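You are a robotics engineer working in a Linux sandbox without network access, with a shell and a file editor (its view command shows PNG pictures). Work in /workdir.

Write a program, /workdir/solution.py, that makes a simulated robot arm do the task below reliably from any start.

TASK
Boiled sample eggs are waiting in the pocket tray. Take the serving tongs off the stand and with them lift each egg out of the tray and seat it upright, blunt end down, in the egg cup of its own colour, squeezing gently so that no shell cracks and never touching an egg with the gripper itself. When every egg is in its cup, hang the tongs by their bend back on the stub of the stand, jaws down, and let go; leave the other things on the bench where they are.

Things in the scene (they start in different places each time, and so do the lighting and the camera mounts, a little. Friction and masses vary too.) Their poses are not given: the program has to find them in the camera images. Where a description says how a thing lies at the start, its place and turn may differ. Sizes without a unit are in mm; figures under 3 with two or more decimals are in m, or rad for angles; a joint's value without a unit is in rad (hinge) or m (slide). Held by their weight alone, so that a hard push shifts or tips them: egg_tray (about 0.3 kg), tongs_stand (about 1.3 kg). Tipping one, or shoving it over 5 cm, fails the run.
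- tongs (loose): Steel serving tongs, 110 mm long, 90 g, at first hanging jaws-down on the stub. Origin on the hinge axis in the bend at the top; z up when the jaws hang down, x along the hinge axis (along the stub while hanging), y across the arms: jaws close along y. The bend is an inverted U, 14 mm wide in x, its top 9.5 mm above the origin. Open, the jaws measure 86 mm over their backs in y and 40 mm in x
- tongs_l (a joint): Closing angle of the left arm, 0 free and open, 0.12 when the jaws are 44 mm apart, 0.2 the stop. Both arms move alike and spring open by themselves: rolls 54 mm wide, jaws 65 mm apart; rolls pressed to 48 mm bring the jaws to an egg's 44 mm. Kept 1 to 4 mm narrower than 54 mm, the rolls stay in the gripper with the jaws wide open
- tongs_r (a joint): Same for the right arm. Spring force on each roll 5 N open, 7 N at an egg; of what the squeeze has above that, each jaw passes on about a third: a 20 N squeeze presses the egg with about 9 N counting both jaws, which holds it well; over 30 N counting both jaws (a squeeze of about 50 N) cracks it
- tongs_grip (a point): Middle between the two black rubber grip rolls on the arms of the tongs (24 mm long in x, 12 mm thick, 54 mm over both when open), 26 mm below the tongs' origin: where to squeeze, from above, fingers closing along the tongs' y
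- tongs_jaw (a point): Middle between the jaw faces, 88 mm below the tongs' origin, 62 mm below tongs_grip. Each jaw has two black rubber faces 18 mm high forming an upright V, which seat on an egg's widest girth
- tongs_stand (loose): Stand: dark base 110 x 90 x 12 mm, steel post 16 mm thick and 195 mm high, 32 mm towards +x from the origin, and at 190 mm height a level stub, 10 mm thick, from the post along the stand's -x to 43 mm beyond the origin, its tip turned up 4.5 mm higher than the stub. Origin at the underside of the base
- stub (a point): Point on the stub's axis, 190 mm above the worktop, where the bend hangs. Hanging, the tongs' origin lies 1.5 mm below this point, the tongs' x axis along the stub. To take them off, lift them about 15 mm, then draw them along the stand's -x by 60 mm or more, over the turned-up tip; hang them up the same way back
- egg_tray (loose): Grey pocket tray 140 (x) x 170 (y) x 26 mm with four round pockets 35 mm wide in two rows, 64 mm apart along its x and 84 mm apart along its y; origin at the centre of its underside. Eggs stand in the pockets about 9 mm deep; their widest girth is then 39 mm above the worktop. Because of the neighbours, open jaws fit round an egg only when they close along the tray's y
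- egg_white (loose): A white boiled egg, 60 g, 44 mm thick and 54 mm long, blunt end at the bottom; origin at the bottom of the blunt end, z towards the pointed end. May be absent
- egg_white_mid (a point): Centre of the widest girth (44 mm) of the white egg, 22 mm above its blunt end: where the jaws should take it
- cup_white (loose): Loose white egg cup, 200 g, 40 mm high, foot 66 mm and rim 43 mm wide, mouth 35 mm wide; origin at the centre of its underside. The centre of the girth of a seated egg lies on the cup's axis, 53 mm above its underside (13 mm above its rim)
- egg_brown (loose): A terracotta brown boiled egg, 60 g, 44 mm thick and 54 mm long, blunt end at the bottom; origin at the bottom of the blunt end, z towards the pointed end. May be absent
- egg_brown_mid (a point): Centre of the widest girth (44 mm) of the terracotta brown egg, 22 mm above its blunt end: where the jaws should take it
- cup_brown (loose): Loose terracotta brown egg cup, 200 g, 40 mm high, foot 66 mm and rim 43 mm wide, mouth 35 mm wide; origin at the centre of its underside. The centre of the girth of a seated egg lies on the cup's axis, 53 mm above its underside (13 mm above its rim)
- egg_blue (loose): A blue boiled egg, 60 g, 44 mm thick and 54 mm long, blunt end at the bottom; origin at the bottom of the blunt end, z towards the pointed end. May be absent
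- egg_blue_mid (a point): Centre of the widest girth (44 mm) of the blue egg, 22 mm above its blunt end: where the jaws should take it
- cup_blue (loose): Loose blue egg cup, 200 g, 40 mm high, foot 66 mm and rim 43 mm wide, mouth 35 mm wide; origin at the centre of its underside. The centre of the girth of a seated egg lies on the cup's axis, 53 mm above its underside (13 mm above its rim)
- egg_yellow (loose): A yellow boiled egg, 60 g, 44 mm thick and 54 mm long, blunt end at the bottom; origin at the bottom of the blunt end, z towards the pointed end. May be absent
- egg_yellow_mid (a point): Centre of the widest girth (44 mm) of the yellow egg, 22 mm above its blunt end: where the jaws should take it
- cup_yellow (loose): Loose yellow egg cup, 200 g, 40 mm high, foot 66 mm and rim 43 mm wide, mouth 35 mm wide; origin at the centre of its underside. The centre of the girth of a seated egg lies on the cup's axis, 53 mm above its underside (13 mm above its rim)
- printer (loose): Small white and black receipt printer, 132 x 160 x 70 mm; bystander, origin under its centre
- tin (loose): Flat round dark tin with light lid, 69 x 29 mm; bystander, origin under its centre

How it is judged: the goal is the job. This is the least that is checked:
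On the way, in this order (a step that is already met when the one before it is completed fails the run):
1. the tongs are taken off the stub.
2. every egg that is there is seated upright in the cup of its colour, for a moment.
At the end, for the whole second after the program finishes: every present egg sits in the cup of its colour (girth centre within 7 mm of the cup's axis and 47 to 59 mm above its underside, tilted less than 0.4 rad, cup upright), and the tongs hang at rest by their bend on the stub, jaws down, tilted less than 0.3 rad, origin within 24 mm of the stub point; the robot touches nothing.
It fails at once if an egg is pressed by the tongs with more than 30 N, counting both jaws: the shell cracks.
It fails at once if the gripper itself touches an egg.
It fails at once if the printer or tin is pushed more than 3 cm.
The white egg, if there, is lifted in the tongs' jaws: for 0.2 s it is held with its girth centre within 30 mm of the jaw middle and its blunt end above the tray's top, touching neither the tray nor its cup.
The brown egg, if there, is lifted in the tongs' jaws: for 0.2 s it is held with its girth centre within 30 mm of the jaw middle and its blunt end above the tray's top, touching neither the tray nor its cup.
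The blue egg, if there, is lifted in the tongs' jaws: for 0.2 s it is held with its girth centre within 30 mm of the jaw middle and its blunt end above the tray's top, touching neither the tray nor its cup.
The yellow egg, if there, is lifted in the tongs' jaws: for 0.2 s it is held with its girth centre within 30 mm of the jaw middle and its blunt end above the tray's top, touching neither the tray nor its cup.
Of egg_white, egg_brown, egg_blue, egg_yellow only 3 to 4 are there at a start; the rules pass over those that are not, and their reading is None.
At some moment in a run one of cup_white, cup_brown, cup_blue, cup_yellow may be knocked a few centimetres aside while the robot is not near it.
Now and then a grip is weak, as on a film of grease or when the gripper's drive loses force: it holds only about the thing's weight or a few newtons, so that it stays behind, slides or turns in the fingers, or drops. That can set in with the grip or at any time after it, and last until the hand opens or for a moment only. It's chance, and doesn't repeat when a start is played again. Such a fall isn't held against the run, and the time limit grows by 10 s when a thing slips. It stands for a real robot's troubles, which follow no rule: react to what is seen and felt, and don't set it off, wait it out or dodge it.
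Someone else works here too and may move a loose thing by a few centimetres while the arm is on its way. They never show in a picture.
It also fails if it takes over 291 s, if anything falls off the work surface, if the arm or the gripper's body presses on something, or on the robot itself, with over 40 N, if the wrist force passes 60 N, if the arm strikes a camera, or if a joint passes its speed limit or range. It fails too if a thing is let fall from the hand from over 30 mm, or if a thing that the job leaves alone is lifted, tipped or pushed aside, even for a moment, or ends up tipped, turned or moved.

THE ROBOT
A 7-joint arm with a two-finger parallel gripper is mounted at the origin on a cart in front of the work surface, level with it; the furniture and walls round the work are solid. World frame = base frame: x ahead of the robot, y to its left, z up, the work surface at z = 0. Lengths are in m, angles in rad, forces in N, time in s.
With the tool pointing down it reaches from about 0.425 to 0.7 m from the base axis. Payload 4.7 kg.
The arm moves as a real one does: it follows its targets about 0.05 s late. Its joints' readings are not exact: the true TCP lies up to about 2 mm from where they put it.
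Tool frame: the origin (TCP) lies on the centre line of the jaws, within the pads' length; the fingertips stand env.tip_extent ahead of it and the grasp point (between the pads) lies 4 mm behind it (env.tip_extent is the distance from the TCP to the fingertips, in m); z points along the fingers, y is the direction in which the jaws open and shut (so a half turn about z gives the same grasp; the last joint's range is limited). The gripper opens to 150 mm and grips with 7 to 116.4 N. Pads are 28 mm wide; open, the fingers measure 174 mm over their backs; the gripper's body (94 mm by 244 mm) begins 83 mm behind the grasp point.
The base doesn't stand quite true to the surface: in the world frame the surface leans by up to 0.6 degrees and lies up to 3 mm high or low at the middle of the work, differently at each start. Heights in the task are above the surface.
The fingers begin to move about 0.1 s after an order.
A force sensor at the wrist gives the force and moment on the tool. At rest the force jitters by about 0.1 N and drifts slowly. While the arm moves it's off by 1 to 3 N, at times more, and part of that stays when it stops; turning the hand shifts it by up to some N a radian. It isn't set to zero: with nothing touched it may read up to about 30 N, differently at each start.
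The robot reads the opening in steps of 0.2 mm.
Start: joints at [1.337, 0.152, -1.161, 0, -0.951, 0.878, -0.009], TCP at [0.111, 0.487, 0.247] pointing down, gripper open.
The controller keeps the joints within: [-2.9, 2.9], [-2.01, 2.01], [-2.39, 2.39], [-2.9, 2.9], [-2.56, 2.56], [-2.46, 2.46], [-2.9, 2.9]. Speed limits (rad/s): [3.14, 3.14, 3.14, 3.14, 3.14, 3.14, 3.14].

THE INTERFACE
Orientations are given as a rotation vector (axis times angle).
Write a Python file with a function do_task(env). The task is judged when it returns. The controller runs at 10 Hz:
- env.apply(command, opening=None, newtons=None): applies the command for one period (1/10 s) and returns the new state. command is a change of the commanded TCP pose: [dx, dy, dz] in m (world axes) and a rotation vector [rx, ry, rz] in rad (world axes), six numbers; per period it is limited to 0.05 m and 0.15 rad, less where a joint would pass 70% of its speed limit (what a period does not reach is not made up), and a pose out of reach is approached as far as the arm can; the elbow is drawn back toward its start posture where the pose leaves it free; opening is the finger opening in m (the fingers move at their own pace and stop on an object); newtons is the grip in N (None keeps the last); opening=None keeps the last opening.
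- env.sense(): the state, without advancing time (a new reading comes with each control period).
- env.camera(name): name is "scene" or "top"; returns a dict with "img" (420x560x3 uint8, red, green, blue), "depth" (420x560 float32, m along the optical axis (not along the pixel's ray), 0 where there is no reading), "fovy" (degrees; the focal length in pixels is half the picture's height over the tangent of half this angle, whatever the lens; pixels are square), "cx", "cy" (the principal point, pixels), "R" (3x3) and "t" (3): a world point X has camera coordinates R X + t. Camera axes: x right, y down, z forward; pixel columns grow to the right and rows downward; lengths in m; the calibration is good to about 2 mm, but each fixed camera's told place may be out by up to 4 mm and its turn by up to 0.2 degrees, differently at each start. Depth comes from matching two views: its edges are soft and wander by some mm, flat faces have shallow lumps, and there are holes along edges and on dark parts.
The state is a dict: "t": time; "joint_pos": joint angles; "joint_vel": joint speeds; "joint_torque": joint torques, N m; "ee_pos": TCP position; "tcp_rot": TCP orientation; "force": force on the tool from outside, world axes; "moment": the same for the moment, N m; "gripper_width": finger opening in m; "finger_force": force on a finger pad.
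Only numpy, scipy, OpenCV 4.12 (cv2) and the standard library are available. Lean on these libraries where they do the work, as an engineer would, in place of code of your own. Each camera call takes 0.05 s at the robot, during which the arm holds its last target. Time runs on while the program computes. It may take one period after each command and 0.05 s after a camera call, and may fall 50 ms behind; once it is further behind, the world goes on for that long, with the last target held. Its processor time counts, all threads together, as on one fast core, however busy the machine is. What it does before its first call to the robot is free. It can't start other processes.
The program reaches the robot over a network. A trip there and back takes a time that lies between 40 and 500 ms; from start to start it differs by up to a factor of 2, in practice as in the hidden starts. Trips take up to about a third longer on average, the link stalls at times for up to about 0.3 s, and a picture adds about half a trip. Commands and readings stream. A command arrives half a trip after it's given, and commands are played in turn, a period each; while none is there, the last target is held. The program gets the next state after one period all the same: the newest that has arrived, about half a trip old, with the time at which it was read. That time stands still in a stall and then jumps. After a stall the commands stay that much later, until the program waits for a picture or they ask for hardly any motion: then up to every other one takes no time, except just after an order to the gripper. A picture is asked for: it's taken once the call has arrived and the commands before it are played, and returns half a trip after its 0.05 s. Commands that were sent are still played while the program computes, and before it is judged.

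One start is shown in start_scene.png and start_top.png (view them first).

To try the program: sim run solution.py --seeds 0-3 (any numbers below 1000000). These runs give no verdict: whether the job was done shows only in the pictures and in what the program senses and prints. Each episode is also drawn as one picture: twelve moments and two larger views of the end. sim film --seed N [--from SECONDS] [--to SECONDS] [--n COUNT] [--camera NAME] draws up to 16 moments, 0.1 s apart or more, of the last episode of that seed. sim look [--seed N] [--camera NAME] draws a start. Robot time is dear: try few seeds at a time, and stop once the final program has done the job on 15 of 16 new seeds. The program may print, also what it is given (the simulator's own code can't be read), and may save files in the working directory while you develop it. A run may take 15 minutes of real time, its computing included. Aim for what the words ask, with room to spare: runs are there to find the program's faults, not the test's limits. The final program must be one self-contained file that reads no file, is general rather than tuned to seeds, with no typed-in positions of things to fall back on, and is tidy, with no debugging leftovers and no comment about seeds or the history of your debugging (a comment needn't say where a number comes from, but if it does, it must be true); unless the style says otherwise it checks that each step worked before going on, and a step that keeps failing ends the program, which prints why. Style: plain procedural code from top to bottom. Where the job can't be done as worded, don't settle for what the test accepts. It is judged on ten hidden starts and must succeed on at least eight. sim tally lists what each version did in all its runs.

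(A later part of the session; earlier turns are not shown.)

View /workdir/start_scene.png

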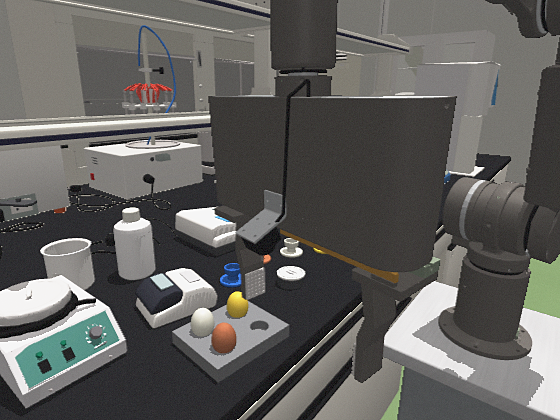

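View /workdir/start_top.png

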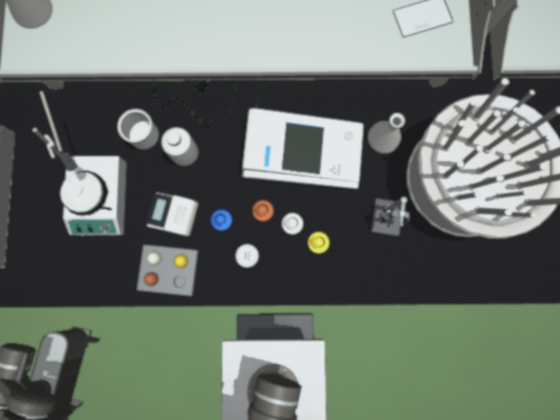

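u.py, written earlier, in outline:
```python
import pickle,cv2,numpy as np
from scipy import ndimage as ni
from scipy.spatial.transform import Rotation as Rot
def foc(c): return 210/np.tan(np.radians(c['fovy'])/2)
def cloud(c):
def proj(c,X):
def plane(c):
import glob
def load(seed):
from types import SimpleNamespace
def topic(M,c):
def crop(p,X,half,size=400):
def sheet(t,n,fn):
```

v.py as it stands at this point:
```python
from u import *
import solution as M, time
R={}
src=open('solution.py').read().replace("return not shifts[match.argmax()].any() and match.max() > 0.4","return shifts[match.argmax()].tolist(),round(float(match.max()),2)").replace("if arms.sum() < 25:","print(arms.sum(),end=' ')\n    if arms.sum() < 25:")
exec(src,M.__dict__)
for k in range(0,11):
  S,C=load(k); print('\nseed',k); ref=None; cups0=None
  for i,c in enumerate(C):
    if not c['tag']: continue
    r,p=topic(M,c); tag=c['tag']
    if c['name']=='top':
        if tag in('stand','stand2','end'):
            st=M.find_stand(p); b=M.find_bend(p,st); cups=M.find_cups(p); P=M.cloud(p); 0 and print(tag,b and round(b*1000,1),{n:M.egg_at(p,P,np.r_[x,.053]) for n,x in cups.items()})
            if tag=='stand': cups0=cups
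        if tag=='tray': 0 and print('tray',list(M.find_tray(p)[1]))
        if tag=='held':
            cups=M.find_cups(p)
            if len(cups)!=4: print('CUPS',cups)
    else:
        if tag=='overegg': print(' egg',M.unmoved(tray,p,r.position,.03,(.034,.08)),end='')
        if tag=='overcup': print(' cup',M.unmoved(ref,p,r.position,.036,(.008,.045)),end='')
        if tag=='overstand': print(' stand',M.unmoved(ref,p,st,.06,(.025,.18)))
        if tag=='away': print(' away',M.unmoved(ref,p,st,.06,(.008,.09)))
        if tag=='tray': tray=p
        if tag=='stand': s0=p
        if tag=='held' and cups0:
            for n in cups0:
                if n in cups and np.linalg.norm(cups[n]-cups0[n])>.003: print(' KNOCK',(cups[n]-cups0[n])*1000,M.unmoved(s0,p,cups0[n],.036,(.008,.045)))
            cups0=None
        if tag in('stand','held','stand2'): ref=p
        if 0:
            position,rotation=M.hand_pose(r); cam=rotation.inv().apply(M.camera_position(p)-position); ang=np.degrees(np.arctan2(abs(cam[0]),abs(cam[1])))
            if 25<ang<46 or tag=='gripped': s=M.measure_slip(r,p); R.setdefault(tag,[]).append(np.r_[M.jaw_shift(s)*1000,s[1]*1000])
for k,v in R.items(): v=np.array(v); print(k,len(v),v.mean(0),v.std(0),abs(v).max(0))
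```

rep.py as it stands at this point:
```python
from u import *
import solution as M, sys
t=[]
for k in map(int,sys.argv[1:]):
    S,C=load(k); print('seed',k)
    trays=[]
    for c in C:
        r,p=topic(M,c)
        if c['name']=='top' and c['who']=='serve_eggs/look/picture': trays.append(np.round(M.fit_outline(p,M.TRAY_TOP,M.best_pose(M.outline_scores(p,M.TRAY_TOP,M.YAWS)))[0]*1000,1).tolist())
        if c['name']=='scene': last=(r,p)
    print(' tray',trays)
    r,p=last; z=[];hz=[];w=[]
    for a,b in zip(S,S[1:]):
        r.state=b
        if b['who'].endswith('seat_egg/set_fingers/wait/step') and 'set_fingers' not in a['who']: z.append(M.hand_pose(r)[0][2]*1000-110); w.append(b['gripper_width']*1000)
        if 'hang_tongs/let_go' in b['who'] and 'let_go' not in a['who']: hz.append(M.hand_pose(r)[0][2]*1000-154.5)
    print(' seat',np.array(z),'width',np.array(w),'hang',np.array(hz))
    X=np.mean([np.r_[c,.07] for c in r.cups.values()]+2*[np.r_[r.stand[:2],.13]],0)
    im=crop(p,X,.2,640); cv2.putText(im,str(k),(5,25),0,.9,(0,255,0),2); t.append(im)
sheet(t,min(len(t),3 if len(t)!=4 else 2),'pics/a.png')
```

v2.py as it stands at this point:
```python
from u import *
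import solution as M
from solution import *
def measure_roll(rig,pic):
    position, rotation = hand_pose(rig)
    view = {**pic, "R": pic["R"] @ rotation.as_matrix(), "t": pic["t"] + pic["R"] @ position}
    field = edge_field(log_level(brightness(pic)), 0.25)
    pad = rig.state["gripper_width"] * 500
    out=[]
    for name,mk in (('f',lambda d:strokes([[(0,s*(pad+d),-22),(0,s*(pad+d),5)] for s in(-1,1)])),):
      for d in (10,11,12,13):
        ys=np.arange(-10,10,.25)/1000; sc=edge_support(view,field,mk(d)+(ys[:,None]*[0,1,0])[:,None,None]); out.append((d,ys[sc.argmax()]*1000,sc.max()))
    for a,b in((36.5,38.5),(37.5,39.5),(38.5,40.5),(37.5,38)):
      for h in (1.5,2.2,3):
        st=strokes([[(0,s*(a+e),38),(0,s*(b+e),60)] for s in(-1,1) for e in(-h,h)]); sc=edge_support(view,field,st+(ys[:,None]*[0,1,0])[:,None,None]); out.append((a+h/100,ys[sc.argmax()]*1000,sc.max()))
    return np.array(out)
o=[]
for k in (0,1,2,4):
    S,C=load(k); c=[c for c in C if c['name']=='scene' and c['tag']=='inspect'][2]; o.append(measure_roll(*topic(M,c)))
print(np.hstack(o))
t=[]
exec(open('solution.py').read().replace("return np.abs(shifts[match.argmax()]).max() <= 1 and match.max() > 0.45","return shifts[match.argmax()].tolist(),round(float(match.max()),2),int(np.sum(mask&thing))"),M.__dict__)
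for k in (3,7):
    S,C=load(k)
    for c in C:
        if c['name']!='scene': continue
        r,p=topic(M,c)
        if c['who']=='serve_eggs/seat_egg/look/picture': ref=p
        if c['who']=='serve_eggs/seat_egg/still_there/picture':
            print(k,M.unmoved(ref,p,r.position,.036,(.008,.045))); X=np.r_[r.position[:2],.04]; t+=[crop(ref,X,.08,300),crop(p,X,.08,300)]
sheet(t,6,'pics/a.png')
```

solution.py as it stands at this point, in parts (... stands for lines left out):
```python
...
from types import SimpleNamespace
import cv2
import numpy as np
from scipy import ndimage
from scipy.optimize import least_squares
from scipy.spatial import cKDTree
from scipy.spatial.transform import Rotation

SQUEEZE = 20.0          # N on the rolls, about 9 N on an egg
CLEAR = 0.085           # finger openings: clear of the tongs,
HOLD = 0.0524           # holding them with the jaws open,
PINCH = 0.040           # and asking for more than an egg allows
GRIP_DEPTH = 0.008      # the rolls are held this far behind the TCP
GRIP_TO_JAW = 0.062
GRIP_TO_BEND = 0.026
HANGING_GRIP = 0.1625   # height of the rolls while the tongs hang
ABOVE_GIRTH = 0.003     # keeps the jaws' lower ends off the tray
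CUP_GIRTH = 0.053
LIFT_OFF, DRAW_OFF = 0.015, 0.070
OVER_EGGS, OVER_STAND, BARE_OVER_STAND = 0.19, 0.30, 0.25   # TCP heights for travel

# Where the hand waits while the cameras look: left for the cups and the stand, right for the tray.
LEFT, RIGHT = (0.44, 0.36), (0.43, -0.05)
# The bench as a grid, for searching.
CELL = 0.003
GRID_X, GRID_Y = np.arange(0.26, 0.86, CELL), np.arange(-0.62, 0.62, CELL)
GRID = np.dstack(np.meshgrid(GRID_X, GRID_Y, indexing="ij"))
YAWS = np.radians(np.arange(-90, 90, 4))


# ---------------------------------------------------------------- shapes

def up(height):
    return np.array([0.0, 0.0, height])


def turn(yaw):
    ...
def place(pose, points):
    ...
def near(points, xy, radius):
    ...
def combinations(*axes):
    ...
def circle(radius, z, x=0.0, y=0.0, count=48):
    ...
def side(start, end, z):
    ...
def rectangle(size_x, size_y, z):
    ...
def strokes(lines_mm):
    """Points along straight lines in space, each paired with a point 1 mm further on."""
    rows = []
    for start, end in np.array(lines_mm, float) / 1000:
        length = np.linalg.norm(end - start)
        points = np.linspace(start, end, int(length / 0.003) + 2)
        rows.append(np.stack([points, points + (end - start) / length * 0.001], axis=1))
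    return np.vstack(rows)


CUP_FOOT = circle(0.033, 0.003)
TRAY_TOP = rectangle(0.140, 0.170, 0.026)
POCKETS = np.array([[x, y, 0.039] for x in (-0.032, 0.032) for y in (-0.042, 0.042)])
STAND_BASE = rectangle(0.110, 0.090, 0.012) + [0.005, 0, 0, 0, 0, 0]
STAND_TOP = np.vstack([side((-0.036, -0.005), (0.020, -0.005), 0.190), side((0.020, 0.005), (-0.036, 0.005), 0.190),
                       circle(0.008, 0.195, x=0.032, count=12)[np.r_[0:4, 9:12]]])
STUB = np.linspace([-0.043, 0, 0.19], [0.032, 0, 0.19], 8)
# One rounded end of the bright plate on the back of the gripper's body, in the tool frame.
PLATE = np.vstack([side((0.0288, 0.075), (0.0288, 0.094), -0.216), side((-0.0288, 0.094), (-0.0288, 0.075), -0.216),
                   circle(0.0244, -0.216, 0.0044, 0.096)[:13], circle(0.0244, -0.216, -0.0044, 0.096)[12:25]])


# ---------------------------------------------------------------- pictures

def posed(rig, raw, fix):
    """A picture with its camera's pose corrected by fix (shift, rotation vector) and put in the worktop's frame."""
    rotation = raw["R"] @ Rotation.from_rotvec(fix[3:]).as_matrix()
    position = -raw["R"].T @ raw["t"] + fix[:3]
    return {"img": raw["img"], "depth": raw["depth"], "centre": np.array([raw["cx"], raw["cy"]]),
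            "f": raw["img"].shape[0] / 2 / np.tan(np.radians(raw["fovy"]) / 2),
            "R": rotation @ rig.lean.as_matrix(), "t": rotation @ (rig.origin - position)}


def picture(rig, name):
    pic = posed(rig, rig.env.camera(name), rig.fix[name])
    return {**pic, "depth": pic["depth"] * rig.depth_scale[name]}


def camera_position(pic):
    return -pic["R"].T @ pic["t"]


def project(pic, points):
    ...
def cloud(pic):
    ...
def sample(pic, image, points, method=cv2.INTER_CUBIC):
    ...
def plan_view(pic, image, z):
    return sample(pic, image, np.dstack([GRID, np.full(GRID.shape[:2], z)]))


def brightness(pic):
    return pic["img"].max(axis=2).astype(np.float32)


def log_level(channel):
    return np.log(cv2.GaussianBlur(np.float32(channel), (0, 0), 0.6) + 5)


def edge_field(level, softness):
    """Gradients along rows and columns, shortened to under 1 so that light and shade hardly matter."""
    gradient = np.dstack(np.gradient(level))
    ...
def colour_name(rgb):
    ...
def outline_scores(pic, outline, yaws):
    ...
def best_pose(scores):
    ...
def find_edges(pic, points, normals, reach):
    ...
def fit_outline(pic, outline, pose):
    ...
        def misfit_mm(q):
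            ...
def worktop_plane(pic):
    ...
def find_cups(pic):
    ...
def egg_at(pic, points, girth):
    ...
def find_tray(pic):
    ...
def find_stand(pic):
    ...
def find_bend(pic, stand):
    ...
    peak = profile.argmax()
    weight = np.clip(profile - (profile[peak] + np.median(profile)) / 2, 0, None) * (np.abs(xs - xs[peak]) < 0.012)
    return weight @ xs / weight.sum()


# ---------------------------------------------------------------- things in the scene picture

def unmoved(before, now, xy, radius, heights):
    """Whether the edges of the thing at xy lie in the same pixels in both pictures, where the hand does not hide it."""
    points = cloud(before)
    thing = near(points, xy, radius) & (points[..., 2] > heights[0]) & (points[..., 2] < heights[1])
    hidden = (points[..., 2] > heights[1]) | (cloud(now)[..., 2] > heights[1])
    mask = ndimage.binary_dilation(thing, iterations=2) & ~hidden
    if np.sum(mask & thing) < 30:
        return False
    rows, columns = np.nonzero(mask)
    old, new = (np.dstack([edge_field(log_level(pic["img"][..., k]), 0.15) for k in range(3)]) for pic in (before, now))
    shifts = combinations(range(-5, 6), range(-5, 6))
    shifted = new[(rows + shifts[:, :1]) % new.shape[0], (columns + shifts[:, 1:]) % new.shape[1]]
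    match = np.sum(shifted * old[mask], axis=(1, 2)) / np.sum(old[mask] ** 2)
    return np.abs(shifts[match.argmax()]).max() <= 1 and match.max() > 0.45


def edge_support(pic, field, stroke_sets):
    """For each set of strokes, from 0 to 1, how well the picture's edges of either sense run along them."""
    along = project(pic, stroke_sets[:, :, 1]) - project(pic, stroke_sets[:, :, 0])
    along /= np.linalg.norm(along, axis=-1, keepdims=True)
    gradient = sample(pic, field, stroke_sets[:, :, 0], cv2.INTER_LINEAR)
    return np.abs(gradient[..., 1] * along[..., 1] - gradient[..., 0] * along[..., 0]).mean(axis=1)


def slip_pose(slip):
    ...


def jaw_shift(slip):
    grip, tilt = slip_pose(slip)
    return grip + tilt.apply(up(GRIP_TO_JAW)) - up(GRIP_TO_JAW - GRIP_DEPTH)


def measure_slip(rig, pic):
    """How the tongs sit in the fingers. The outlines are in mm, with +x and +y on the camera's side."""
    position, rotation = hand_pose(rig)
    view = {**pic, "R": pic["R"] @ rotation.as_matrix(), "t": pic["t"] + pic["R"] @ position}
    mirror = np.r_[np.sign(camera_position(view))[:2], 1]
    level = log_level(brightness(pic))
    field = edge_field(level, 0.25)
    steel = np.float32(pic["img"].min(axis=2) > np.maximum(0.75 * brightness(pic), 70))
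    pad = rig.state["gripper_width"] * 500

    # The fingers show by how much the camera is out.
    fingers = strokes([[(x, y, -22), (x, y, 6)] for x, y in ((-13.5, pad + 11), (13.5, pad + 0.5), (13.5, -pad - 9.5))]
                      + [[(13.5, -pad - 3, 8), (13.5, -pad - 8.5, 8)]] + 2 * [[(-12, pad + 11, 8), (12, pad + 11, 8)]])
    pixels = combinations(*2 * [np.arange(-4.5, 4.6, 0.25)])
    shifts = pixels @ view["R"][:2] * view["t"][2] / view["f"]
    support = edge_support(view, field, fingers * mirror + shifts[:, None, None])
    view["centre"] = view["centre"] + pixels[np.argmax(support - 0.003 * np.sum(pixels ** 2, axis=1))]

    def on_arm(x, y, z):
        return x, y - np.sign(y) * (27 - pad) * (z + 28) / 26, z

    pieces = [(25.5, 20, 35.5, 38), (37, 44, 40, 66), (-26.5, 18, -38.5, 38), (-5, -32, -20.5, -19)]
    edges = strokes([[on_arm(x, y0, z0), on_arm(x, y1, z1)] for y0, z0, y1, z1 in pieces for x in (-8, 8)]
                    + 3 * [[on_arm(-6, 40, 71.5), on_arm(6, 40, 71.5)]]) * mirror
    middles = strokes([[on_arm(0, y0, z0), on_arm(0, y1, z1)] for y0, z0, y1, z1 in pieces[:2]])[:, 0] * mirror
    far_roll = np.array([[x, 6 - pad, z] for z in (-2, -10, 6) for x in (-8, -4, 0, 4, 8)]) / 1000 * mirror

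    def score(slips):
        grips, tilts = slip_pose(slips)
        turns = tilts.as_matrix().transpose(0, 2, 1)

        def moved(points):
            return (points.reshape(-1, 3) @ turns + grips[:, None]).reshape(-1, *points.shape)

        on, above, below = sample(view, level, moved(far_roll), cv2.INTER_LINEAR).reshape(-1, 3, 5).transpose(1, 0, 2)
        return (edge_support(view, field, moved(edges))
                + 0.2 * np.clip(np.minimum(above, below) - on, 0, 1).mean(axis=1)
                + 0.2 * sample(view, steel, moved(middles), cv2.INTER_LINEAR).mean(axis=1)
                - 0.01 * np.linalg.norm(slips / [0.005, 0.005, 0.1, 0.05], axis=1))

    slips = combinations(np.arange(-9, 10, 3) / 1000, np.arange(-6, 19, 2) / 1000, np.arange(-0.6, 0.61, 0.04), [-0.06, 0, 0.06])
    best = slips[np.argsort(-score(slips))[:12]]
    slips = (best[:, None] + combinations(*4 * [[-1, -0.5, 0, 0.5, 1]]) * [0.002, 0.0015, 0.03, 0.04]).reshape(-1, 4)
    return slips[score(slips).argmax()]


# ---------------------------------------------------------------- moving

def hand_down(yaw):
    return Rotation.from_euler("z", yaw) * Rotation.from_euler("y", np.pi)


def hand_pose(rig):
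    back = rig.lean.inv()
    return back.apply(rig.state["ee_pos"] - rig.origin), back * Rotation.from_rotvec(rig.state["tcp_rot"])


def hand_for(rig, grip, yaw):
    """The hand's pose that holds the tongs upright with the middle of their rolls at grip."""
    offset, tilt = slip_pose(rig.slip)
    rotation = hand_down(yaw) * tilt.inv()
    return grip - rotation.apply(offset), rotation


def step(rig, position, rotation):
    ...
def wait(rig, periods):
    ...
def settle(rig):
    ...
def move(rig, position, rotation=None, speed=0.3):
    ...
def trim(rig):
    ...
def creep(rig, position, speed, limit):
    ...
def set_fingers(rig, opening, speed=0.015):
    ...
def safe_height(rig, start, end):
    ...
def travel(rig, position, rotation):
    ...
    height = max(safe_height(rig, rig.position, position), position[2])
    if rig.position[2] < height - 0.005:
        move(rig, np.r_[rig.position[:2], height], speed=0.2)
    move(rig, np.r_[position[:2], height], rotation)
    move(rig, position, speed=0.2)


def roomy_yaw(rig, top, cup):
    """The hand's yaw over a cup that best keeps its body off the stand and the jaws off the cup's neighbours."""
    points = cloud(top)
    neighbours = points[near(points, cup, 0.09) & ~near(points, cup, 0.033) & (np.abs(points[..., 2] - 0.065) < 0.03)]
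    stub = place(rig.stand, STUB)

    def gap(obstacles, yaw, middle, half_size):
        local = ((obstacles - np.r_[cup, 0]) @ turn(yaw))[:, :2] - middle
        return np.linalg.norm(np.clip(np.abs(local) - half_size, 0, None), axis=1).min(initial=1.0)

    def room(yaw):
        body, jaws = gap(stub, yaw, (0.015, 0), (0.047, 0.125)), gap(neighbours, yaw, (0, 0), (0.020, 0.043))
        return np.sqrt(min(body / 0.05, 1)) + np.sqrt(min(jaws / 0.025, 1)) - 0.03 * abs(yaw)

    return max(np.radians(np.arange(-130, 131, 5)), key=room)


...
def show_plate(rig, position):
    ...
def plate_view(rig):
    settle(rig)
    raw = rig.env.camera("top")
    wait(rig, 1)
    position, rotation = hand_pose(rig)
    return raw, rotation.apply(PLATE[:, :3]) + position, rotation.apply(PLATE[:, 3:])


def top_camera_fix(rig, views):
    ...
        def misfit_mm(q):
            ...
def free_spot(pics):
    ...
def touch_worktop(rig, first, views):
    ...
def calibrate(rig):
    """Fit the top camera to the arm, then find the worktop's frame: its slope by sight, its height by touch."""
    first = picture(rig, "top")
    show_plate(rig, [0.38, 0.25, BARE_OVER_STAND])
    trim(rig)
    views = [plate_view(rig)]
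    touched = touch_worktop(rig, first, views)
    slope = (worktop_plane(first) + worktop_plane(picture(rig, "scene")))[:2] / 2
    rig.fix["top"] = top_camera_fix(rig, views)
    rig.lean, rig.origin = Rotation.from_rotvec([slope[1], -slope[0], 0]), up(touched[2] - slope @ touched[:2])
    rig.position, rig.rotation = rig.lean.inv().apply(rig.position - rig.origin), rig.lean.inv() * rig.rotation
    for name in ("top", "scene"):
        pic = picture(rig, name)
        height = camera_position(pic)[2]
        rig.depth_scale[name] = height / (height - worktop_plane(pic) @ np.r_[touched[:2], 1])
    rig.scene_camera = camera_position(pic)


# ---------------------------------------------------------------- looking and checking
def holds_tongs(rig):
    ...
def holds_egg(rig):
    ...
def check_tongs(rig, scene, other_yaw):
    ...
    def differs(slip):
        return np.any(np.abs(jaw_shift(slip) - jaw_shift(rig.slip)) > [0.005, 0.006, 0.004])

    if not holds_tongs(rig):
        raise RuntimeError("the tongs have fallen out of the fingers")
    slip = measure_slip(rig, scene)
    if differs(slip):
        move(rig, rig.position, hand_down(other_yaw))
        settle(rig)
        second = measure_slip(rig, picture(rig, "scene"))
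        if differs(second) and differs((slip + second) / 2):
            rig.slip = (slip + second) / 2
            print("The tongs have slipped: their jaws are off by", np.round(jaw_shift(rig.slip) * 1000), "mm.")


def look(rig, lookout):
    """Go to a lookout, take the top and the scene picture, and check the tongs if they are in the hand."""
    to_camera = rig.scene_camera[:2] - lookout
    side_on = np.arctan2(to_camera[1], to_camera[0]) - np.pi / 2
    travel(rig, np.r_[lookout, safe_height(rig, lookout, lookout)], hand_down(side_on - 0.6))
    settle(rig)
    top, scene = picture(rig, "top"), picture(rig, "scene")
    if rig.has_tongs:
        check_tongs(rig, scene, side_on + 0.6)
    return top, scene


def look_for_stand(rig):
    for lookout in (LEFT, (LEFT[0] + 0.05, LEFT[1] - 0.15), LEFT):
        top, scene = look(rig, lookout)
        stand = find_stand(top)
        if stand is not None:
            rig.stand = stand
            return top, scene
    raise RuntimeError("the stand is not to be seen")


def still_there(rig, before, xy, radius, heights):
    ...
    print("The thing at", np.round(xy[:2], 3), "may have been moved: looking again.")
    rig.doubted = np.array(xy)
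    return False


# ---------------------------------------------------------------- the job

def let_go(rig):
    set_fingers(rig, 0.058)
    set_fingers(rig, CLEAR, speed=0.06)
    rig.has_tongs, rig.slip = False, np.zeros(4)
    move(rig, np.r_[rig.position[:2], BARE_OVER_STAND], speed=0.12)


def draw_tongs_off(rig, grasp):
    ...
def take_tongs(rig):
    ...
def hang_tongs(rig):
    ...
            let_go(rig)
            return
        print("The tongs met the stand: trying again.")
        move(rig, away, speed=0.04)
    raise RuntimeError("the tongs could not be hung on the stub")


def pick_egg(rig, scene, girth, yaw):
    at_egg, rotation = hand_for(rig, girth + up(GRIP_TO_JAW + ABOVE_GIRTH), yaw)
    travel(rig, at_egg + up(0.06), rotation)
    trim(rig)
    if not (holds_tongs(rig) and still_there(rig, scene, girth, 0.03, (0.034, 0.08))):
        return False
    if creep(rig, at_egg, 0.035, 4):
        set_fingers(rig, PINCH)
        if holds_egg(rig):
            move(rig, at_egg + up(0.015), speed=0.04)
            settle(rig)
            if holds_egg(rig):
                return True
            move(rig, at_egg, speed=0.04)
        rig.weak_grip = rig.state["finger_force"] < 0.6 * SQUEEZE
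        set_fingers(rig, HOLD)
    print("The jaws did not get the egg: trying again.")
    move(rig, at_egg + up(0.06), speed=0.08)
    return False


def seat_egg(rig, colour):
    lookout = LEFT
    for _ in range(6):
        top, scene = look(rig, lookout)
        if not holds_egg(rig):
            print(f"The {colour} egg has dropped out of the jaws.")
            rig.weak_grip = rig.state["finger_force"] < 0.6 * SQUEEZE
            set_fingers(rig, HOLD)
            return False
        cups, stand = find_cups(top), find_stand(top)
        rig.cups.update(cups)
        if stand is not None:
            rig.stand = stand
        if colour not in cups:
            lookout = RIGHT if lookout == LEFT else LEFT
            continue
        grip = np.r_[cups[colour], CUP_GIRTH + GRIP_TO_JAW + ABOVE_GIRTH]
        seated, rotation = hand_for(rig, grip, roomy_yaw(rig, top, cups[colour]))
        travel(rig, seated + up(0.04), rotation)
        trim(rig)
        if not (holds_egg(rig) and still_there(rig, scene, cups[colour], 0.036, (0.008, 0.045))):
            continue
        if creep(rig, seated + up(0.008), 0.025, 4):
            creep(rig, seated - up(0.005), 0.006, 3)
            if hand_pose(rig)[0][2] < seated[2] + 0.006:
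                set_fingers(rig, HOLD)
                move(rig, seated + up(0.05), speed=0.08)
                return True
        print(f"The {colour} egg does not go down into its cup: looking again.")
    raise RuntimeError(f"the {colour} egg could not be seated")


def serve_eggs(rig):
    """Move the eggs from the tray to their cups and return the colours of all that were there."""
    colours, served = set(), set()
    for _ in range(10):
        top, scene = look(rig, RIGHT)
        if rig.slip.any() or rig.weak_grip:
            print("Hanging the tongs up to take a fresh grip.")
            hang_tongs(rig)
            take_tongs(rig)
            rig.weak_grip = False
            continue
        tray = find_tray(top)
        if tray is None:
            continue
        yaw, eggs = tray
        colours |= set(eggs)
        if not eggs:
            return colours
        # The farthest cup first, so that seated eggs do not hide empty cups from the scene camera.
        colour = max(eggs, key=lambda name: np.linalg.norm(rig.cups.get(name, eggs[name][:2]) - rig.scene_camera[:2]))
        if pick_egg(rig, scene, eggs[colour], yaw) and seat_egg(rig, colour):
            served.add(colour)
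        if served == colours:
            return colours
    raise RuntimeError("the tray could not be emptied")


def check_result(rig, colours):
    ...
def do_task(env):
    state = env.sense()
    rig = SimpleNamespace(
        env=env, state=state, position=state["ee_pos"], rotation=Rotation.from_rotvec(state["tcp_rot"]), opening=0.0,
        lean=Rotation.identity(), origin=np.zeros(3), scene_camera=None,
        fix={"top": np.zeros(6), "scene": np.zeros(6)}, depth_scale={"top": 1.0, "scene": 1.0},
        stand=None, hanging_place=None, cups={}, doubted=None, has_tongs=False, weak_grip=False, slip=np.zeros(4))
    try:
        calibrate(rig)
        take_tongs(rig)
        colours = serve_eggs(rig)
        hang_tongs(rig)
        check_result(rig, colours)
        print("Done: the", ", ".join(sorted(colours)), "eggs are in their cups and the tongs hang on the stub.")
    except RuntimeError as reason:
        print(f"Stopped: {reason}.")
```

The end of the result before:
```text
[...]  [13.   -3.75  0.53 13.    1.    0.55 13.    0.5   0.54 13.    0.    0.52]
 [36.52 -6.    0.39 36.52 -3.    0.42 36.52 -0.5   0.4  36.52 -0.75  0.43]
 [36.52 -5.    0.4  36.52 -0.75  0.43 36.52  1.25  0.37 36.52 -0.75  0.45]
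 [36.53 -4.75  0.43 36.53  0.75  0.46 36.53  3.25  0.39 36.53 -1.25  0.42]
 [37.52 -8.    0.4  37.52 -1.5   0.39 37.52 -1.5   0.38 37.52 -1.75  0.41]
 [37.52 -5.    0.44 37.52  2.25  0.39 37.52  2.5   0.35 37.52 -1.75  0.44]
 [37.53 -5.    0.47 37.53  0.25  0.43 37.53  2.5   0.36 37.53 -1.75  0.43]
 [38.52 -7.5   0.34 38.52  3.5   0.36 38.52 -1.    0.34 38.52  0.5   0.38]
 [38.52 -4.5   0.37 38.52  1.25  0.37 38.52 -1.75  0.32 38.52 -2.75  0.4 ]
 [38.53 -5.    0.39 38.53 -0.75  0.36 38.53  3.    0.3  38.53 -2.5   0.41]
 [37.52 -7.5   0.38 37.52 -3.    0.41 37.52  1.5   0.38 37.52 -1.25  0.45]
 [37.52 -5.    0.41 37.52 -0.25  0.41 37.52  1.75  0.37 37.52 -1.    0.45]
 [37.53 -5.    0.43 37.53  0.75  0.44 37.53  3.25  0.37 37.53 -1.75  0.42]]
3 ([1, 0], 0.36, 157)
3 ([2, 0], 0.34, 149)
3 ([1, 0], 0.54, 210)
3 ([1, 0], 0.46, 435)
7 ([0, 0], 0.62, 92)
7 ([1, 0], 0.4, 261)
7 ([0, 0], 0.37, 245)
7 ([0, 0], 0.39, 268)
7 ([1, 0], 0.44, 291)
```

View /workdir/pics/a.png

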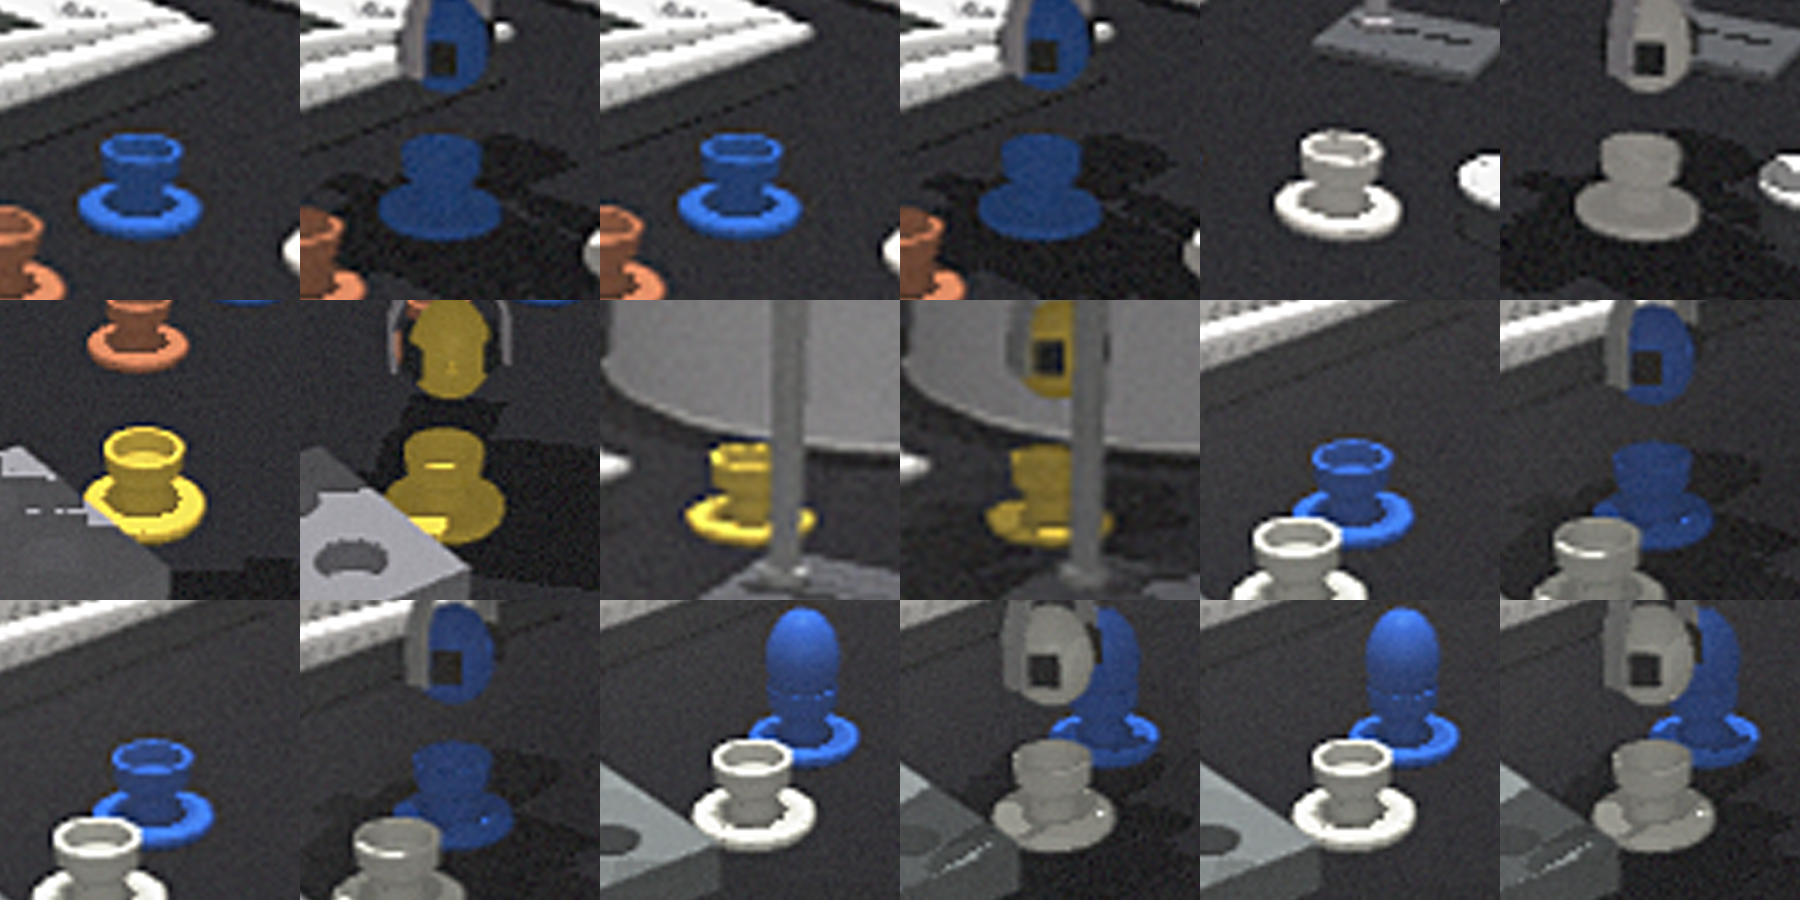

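```bash
cd /workdir; python3 - <<'E'
s=open('solution.py').read()
def rep(a,b,n=1):
    global s
    assert s.count(a)>=1,a
    s=s.replace(a,b)
def between(a,b,new):
    global s
    i=s.index(a); j=s.index(b,i); s=s[:i]+new+s[j:]
rep("GRIP_TO_BEND = 0.026\nHANGING_GRIP = 0.1625   # height of the rolls while the tongs hang\n","STUB_HEIGHT, STUB_TO_GRIP = 0.190, 0.0275\n")
rep("TRAY_TOP = rectangle(0.140, 0.170, 0.026)","TRAY_TOP = rectangle(0.140, 0.170, 0.022)   # a little low: the side walls blur into the top's edge")
rep('''def picture(rig, name):
    pic = posed(rig, rig.env.camera(name), rig.fix[name])
    return {**pic, "depth": pic["depth"] * rig.depth_scale[name]}
''','''def corrected(rig, name, raw):
    return {**posed(rig, raw, rig.fix[name]), "depth": raw["depth"] * rig.depth_scale[name]}


def picture(rig, name):
    return corrected(rig, name, rig.env.camera(name))
''')
rep('''def log_level(channel):
    return np.log(cv2.GaussianBlur(np.float32(channel), (0, 0), 0.6) + 5)''','''def smooth(image):
    return cv2.GaussianBlur(np.float32(image), (0, 0), 0.6)


def log_brightness(pic):
    return np.log(smooth(brightness(pic)) + 5)''')
between("def unmoved","def edge_support",'''def shadowless_edges(pic, thing):
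    """Edge fields of hue, and of brightness capped at that of the thing's darker parts."""
    level = log_brightness(pic)
    hue = smooth(pic["img"]) / (smooth(brightness(pic))[..., None] + 20)
    layers = [np.minimum(level, np.percentile(level[thing], 40)), hue[..., 0] - hue[..., 2]]
    return np.dstack([edge_field(layer, 0.12) for layer in layers])


def unmoved(before, now, xy, radius, heights):
    """Whether the edges of the thing at xy lie in the same pixels in both pictures, where the hand does not hide it."""
    points = cloud(before)
    hidden = (points[..., 2] > heights[1]) | (cloud(now)[..., 2] > heights[1])
    thing = near(points, xy, radius) & (points[..., 2] > heights[0]) & ~hidden
    if thing.sum() < 30:
        return False
    rows, columns = np.nonzero(ndimage.binary_dilation(thing, iterations=3) & ~hidden)
    old, new = shadowless_edges(before, thing)[rows, columns], shadowless_edges(now, thing)
    shifts = combinations(range(-5, 6), range(-5, 6))
    shifted = new[(rows + shifts[:, :1]) % new.shape[0], (columns + shifts[:, 1:]) % new.shape[1]]
    match = np.sum(shifted * old, axis=(1, 2)) / np.sum(old ** 2)
    return np.abs(shifts[match.argmax()]).max() <= 1 and match.max() > 0.45


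''')
between("def measure_slip","    steel = ",'''def seen_from_hand(rig, pic):
    position, rotation = hand_pose(rig)
    return {**pic, "R": pic["R"] @ rotation.as_matrix(), "t": pic["t"] + pic["R"] @ position}


def measure_roll(rig, pic):
    """The tongs' turn about x in the fingers, from a picture that shows both face on. The outlines are in mm."""
    view, field = seen_from_hand(rig, pic), edge_field(log_brightness(pic), 0.25)
    back = rig.state["gripper_width"] * 500 + 12.5
    fingers = strokes([[(0, y, -22), (0, y, 5)] for y in (-back, back)])
    arms = strokes([[(0, s * (37.5 + edge), 36), (0, s * (39.5 + edge), 60)] for s in (-1, 1) for edge in (-2.5, 2.5)])

    def middle(lines, ys):
        return ys[edge_support(view, field, lines + np.outer(ys, [0, 1, 0])[:, None, None]).argmax()]

    fingers_y = middle(fingers, np.arange(-0.008, 0.008, 0.0002))
    arms_y = middle(arms, fingers_y + np.arange(-0.006, 0.006, 0.0002))
    return (fingers_y - arms_y) / (0.048 + GRIP_DEPTH)


def measure_slip(rig, pic):
    """How the tongs sit in the fingers. The outlines are in mm, with +x and +y on the camera's side."""
    view = seen_from_hand(rig, pic)
    camera = camera_position(view)
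    mirror = np.r_[np.sign(camera[:2]), 1]
    level = log_brightness(pic)
    field = edge_field(level, 0.25)
    rubber = np.clip((70 - brightness(pic)) / 30, 0, 1)
''')
between("    pieces = [(25.5","    def score",'''    def in_sight(points):
        """Whether the line to the camera passes the near finger."""
        to_finger = np.clip(((pad + 5) / 1000 * mirror[1] - points[:, 1]) / (camera[1] - points[:, 1]), 0, None)
        x, _, z = (points + to_finger[:, None] * (camera - points)).T
        return (np.abs(x) > 0.016) | (z > 0.008)

    pieces = [(25.5, 20, 35.5, 38), (37, 44, 40, 66), (-26.5, 18, -38.5, 38), (-5, -32, -20.5, -19)]
    edges = strokes([[on_arm(x, y0, z0), on_arm(x, y1, z1)] for y0, z0, y1, z1 in pieces for x in (-8, 8)]
                    + 3 * [[on_arm(-6, 40, 71.5), on_arm(6, 40, 71.5)]]) * mirror
    edges = edges[in_sight(edges[:, 0])]
    near_arm = strokes([[on_arm(0, y0, z0), on_arm(0, y1, z1)] for y0, z0, y1, z1 in pieces[:2]])[:, 0] * mirror
    near_jaw = strokes([[on_arm(13, 31, 53), on_arm(13, 31, 67)]])[:, 0] * mirror
    far_roll = np.array([[[x, 6 - pad, z] for x in (-8, -4, 0, 4, 8)] for z in (-2, -10, 6)]) / 1000 * mirror

''')
between("        def moved(points)","    slips = combinations(np.arange(-9",'''        def moved(points):
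            return (points.reshape(-1, 3) @ turns + grips[:, None]).reshape(-1, *points.shape)

        def values(image, points):
            return sample(view, image, moved(points), cv2.INTER_LINEAR)

        on, above, below = (values(level, row) for row in far_roll)
        dark_roll = np.clip(np.minimum(above, below) - on, 0, 1) * in_sight(far_roll[0])
        parts = dark_roll.mean(axis=1) + values(steel, near_arm).mean(axis=1) + values(rubber, near_jaw).mean(axis=1)
        doubt = np.linalg.norm((slips - rig.slip) / [0.005, 0.005, 0.1, 0.05], axis=1)
        return edge_support(view, field, moved(edges)) + 0.2 * parts - 0.01 * doubt

''')
rep('''def hand_down(yaw):
    return Rotation.from_euler("z", yaw) * Rotation.from_euler("y", np.pi)''','''def hand_down(yaw, lean=0.0):
    return Rotation.from_euler("ZXY", [yaw, lean, np.pi])''')
between("def hand_for","def step",'''def hand_for(rig, grip, attitude):
    """The hand's pose that gives the tongs an attitude, with the middle of their rolls at grip."""
    offset, tilt = slip_pose(rig.slip)
    rotation = attitude * tilt.inv()
    return grip - rotation.apply(offset), rotation


''')
between("def roomy_yaw","# ------------",'''def gap(obstacles, position, rotation, box):
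    """Distance from a box in the tool frame, (middle, half size), to the nearest obstacle."""
    local = (obstacles - position) @ rotation.as_matrix() - box[0]
    return np.linalg.norm(np.clip(np.abs(local) - box[1], 0, None), axis=1).min(initial=1.0)


def tall_things(rig):
    """Points of the furniture that rises above the stand."""
    return rig.tall[~near(rig.tall, rig.stand, 0.05)]


def roomy_yaw(rig, top, cup):
    """The hand's yaw over a cup that best keeps its body off tall things and the jaws off the cup's neighbours."""
    points = cloud(top)
    neighbours = points[near(points, cup, 0.09) & ~near(points, cup, 0.033) & (np.abs(points[..., 2] - 0.065) < 0.03)]
    tall = np.vstack([place(rig.stand, STUB) + up(0.02), tall_things(rig)])
    position = np.r_[cup, CUP_GIRTH + GRIP_TO_JAW - GRIP_DEPTH]

    def room(yaw):
        body, jaws = gap(tall, position, hand_down(yaw), BODY), gap(neighbours, position, hand_down(yaw), JAWS)
        return np.sqrt(min(body / 0.05, 1)) + np.sqrt(min(jaws / 0.025, 1)) - 0.03 * abs(yaw)

    return max(np.radians(np.arange(-130, 131, 5)), key=room)


def at_stub(rig, bend):
    """The hand's pose with the tongs on the stub, the direction up from it, and the way off the stub.

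    The tongs swing freely on the stub, so the hand can lean sideways to keep its body off the furniture.
    """
    stub, off = place(rig.stand, [bend, 0, STUB_HEIGHT]), turn(rig.stand[2]) @ [-DRAW_OFF, 0, 0]
    tall = tall_things(rig)

    def pose(lean):
        attitude = hand_down(rig.stand[2], lean)
        return *hand_for(rig, stub + attitude.apply(up(STUB_TO_GRIP)), attitude), -attitude.apply(up(1))

    def room(lean):
        position, rotation, upward = pose(lean)
        least = min(gap(tall, position + rise * upward + share * off, rotation, BODY)
                    for rise in (0, 0.06, 0.12) for share in (0, 0.5, 1))
        return min(least, 0.03) - 0.01 * abs(lean)

    return *pose(max(np.linspace(-0.35, 0.35, 15), key=room)), off


''')
rep("STUB = np.linspace","BODY = (-0.015, 0, -0.152), (0.047, 0.122, 0.065)   # boxes in the tool frame: middle, half size\nJAWS = (0, 0, 0.035), (0.020, 0.043, 0.035)\nSTUB = np.linspace")
rep('''    first = picture(rig, "top")
''','''    raw = rig.env.camera("top")
    first = corrected(rig, "top", raw)
''')
rep('''    rig.scene_camera = camera_position(pic)
''','''    rig.scene_camera = camera_position(pic)
    points = cloud(corrected(rig, "top", raw))
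    rig.tall = points[(points[..., 2] > 0.213) & (points[..., 0] > 0.35)]
''')
rep("            rig.slip = (slip + second) / 2\n","            rig.slip, rig.weak_grip = (slip + second) / 2, True\n")
between("def look(rig","def look_for_stand",'''def edge_on_yaw(rig, lookout):
    """The yaw at which the scene camera looks along the way the fingers close."""
    to_camera = rig.scene_camera[:2] - lookout
    return np.arctan2(to_camera[1], to_camera[0]) - np.pi / 2


def go_to_lookout(rig, lookout, yaw):
    travel(rig, np.r_[lookout, safe_height(rig, lookout, lookout)], hand_down(yaw))
    settle(rig)


def look(rig, lookout):
    """Go to a lookout, take the top and the scene picture, and check the tongs if they are in the hand."""
    go_to_lookout(rig, lookout, edge_on_yaw(rig, lookout) - 0.6)
    top, scene = picture(rig, "top"), picture(rig, "scene")
    if rig.has_tongs:
        check_tongs(rig, scene, edge_on_yaw(rig, lookout) + 0.6)
    return top, scene


''')
between("def let_go","def pick_egg",'''def let_go(rig, upward):
    set_fingers(rig, 0.060)
    set_fingers(rig, CLEAR, speed=0.03)
    rig.has_tongs, rig.weak_grip, rig.slip = False, False, np.zeros(4)
    move(rig, rig.position + 0.1 * upward, speed=0.12)


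def draw_tongs_off(rig, grasp, upward, off, may_doubt):
    """Grip the hanging tongs and take them off the stub. If they do not come along, leave them on it."""
    set_fingers(rig, 0.060, speed=0.04)
    set_fingers(rig, HOLD)
    lifted = grasp + LIFT_OFF * upward
    for share in (0, 0.4, 1):
        if not (holds_tongs(rig) and creep(rig, lifted + share * off, 0.03, 3.5)):
            break
        if share == 1:
            return holds_tongs(rig)
        if may_doubt and measure_slip(rig, picture(rig, "scene"))[1] > 0.006:
            break
    if holds_tongs(rig):
        creep(rig, lifted, 0.03, 3.5)
        creep(rig, grasp, 0.008, 2)
    return False


def take_tongs(rig):
    grips = 0
    for _ in range(5):
        top, scene = look_for_stand(rig)
        rig.cups.update(find_cups(top))
        bend = find_bend(top, rig.stand)
        if bend is None:
            raise RuntimeError("the tongs are not on the stub")
        grasp, rotation, upward, off = at_stub(rig, bend)
        rig.opening = CLEAR
        travel(rig, grasp + 0.105 * upward, rotation)
        trim(rig)
        if not still_there(rig, scene, rig.stand, 0.06, (0.025, 0.18)):
            continue
        move(rig, grasp + 0.055 * upward, speed=0.1)
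        if not creep(rig, grasp, 0.04, 4):
            move(rig, grasp + 0.105 * upward, speed=0.1)
            continue
        # From so far the scene camera can be wrong about a slip: after two grips, leave that to the nearer lookout.
        grips += 1
        if draw_tongs_off(rig, grasp, upward, off, may_doubt=grips <= 2):
            rig.has_tongs = True
            if rig.hanging_place is None:
                rig.hanging_place = bend
            move(rig, rig.position + 0.13 * upward, speed=0.2)
            go_to_lookout(rig, LEFT, edge_on_yaw(rig, LEFT) - np.pi / 2)
            rig.slip = np.array([0, 0, 0, measure_roll(rig, picture(rig, "scene"))])
            return
        print("The tongs did not come along: gripping them again.")
        let_go(rig, upward)
    raise RuntimeError("the tongs could not be taken off the stub")


def hang_tongs(rig):
    for _ in range(4):
        _, scene = look_for_stand(rig)
        hung, rotation, upward, off = at_stub(rig, rig.hanging_place)
        lifted = hung + LIFT_OFF * upward
        travel(rig, lifted + off + 0.13 * upward, rotation)
        move(rig, lifted + off, speed=0.15)
        trim(rig)
        if holds_tongs(rig) and still_there(rig, scene, rig.stand, 0.06, (0.008, 0.09)):
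            if creep(rig, lifted, 0.03, 3):
                move(rig, hung + 0.005 * upward, speed=0.02)
                creep(rig, hung - 0.005 * upward, 0.006, 2)
                let_go(rig, upward)
                return
            print("The tongs met the stand: trying again.")
            move(rig, lifted + off, speed=0.04)
        move(rig, lifted + off + 0.13 * upward, speed=0.2)
    raise RuntimeError("the tongs could not be hung on the stub")


''')
rep("up(GRIP_TO_JAW + ABOVE_GIRTH), yaw)","up(GRIP_TO_JAW + ABOVE_GIRTH), hand_down(yaw))")
rep("hand_for(rig, grip, roomy_yaw(rig, top, cups[colour]))","hand_for(rig, grip, hand_down(roomy_yaw(rig, top, cups[colour])))")
rep("            move(rig, at_egg + up(0.015), speed=0.04)\n","            move(rig, at_egg + up(0.012), speed=0.015)\n")
rep("rig.weak_grip = rig.state[\"finger_force\"] < 0.6 * SQUEEZE","rig.weak_grip |= rig.state[\"finger_force\"] < 0.6 * SQUEEZE")
rep("if rig.slip.any() or rig.weak_grip:","if rig.weak_grip:")
rep("            rig.weak_grip = False\n","")
rep("scene_camera=None,","scene_camera=None, tall=None,")
open('solution.py','w').write(s)
E
cat > v.py <<'E'
from u import *
import solution as M
exec(open('solution.py').read().replace("return np.abs(shifts[match.argmax()]).max() <= 1 and match.max() > 0.45","return shifts[match.argmax()].tolist(),round(float(match.max()),2)"),M.__dict__)
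R={}
for k in range(0,13):
  S,C=load(k); print('\nseed',k,end=' '); first=True; cups0=None
  for i,c in enumerate(C):
    r,p=topic(M,c); tag=c['tag'] or {'serve_eggs/look/picture':'tray','serve_eggs/seat_egg/look/picture':'held','serve_eggs/seat_egg/still_there/picture':'overcup','serve_eggs/pick_egg/still_there/picture':'overegg','take_tongs/look_for_stand/look/picture':'stand','take_tongs/still_there/picture':'overstand','take_tongs/draw_tongs_off/picture':'gripped','hang_tongs/look_for_stand/look/picture':'stand2','hang_tongs/still_there/picture':'away'}.get(c['who'])
    r.slip=np.zeros(4)
    if c['name']=='top':
        if tag=='stand':
            st=M.find_stand(p); cups0=M.find_cups(p)
            if first:
                r.stand=st; P=M.cloud(M.corrected(SimpleNamespace(**{'depth_scale':getattr(r,'scale',None),**vars(r)}),'top',C[0])); r.tall=P[(P[...,2]>.213)&(P[...,0]>.35)]
                q=M.at_stub(r,-.007); print('stand',st,'up',q[2],'gap %.3f'%M.gap(M.tall_things(r),q[0],q[1],M.BODY),'yaws',[round(M.roomy_yaw(r,p,x),2).item() for x in cups0.values()]); first=False
        if tag=='stand2': st=M.find_stand(p)
        if tag=='held': cups=M.find_cups(p)
    else:
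        if tag=='overegg' and tray is not None: print(' egg',M.unmoved(tray,p,r.position,.03,(.034,.08)),end=''); tray=None
        if tag=='overcup': print(' cup',M.unmoved(ref,p,r.position,.036,(.008,.045)),end='')
        if tag=='overstand': print(' stand',M.unmoved(ref,p,st,.06,(.025,.18)),end='')
        if tag=='away': print(' away',M.unmoved(ref,p,st,.06,(.008,.09)),end='')
        if tag=='tray': tray=p
        if tag=='stand': s0=p
        if tag=='held' and cups0:
            for n in cups0:
                if n in cups and np.linalg.norm(cups[n]-cups0[n])>.003: print(' KNOCK',M.unmoved(s0,p,cups0[n],.036,(.008,.045)),end='')
            cups0=None
        if tag in('stand','held','stand2'): ref=p
        if tag in('tray','inspect','held','stand2','gripped'):
            cam=M.camera_position(M.seen_from_hand(r,p)); ang=np.degrees(np.arctan2(abs(cam[0]),abs(cam[1])))
            if 25<ang<46 or tag=='gripped': s=M.measure_slip(r,p); R.setdefault(tag,[]).append(np.r_[M.jaw_shift(s)*1000,s[1]*1000])
print()
for k,v in R.items(): v=np.array(v); print(k,len(v),v.mean(0),v.std(0),abs(v).max(0))
print(np.array(R['gripped'])[:,3])
E
python3 v.py
```

```text

seed 0 stand [ 0.54 -0.2  -0.06] up [-0.  0.  1.] gap 0.139 yaws [0.0, 0.96, -1.05, -0.44]
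 stand ([0, 0], 0.9) egg ([0, 0], 0.83) KNOCK ([5, -2], 0.25) cup ([0, 0], 0.97) cup ([1, 0], 0.8)
seed 1 stand [ 0.42 -0.28  0.21] up [-0. -0.  1.] gap 0.116 yaws [-0.35, 0.87, 0.0, -0.61]
 stand ([0, 0], 0.98) egg ([0, 0], 0.84) KNOCK ([1, 2], 0.22) cup ([0, 0], 0.85) cup ([0, 0], 0.84) cup ([0, 0], 0.94) away ([0, 0], 0.97)
seed 2 stand [ 0.52 -0.23  0.12] up [-0. -0.  1.] gap 0.119 yaws [-0.87, 0.87, -0.79, 0.0]
 stand ([0, 0], 0.91) egg ([0, 0], 0.78) KNOCK ([5, 0], 0.09) cup ([0, 0], 0.8) cup ([0, 0], 0.83) cup ([0, 0], 0.96) cup ([0, 0], 0.9) away ([0, 0], 0.96)
seed 3 stand [ 0.5  -0.35  0.16] up [-0. -0.  1.] gap 0.037 yaws [0.0, 0.0, 0.0, 0.0]
 stand ([0, 0], 0.96) egg ([0, 0], 0.79) KNOCK ([3, -4], 0.05) cup ([0, 0], 0.85) cup ([0, 0], 0.85) egg ([0, 0], 0.64) cup ([1, 0], 0.86) egg ([0, 0], 0.71) cup ([0, 0], 0.86) away ([0, 0], 0.86)
seed 4 stand [ 0.49 -0.31 -0.07] up [-0.  0.  1.] gap 0.066 yaws [0.44, 0.0, 0.0, 0.0]
 stand ([0, 0], 0.97) egg ([1, 0], 0.76) cup ([0, 0], 0.67) cup ([0, 0], 0.78) cup ([0, 0], 0.93) away ([0, 0], 0.84)
seed 5 stand [ 0.4  -0.37  0.  ] up [-0. -0.  1.] gap 0.081 yaws [0.0, 0.0, 0.0, 0.0]
 stand ([0, 0], 0.91) egg ([0, 0], 0.7) cup ([0, 0], 0.94) cup ([0, 0], 0.97) cup ([0, 0], 0.94) away ([0, 0], 0.54)
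seed 6 stand [ 0.46 -0.24  0.25] up [-0. -0.  1.] gap 0.148 yaws [0.0, 0.0, 0.0]
 stand ([0, 0], 0.99) egg ([0, 0], 0.9) cup ([0, 0], 0.92) cup ([0, 0], 0.87) cup ([0, 0], 0.7) away ([0, 0], 0.92)
seed 7 stand [ 0.46 -0.22  0.09] up [-0. -0.  1.] gap 0.155 yaws [-0.44, 0.0, 0.0, 0.96]
 stand ([0, 0], 0.98) egg ([1, 0], 0.76) KNOCK ([0, 1], 0.06) cup ([0, 0], 0.89) egg ([1, 0], 0.71) cup ([1, 0], 0.77) cup ([1, 0], 0.77) egg ([1, 0], 0.58) cup ([0, 0], 0.83) cup ([0, 0], 0.82) away ([0, 0], 0.88)
seed 8 stand [ 0.49 -0.38 -0.07] up [0.02 0.34 0.94] gap 0.029 yaws [-0.87, -1.48, 0.0, -1.13]
 stand ([0, 0], 0.96) egg ([1, 0], 0.72) cup ([1, 0], 0.54) cup ([0, 0], 0.68) cup ([0, 0], 0.72) cup ([1, 0], 0.76) away ([0, 0], 0.7)
seed 9 stand [ 0.45 -0.29  0.16] up [-0. -0.  1.] gap 0.108 yaws [0.0, -1.13, -1.05, 0.0]
 stand ([0, 0], 0.97) egg ([0, 0], 0.86) KNOCK ([5, -4], 0.24) cup ([0, 0], 0.72) cup ([0, 0], 0.95) cup ([0, 0], 0.95) cup ([0, 0], 0.92) away ([0, 0], 0.97)
seed 10 stand [ 0.49 -0.3  -0.02] up [-0.  0.  1.] gap 0.082 yaws [0.0, 0.26, 0.0, 0.0]
 stand ([0, 0], 0.99) egg ([1, 0], 0.93) cup ([0, 0], 0.92) cup ([0, 0], 0.9) cup False away ([0, 0], 0.52)
seed 11 stand [ 0.61 -0.37  0.13] up [-0.04  0.34  0.94] gap 0.011 yaws [0.0, 0.0, 0.0, 0.0]

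seed 12 stand [ 0.39 -0.43  0.26] up [-0. -0.  1.] gap 0.039 yaws [0.26, 0.0, 0.0, 0.0]
 stand ([0, 0], 0.95) stand ([0, 0], 0.94) stand ([0, 0], 0.96) stand ([0, 0], 0.96) stand ([0, 0], 0.95)
gripped 18 [ 1.28 -0.55 -0.69 -0.47] [2.12 2.8  1.11 0.96] [5.34 6.17 2.56 2.  ]
tray 15 [-0.02 -0.91 -0.19 -0.15] [1.58 1.46 0.66 0.68] [2.55 4.95 1.3  1.25]
inspect 9 [ 0.19 -0.14  0.04  0.06] [1.85 0.39 0.52 0.52] [2.86 1.24 0.75 0.75]
held 20 [ 0.59 -0.25 -1.01 -0.97] [0.99 0.93 0.52 0.54] [3.03 2.48 2.05 2.  ]
stand2 10 [-0.86 -0.87 -0.17 -0.12] [1.42 0.79 0.75 0.78] [2.48 2.48 1.3  1.25]
[-0.75  1.25 -0.75  0.75 -0.75 -0.75 -0.5   0.    1.25  0.    0.    0.75 -2.   -1.25 -1.25 -1.5  -1.5  -1.5 ]
```

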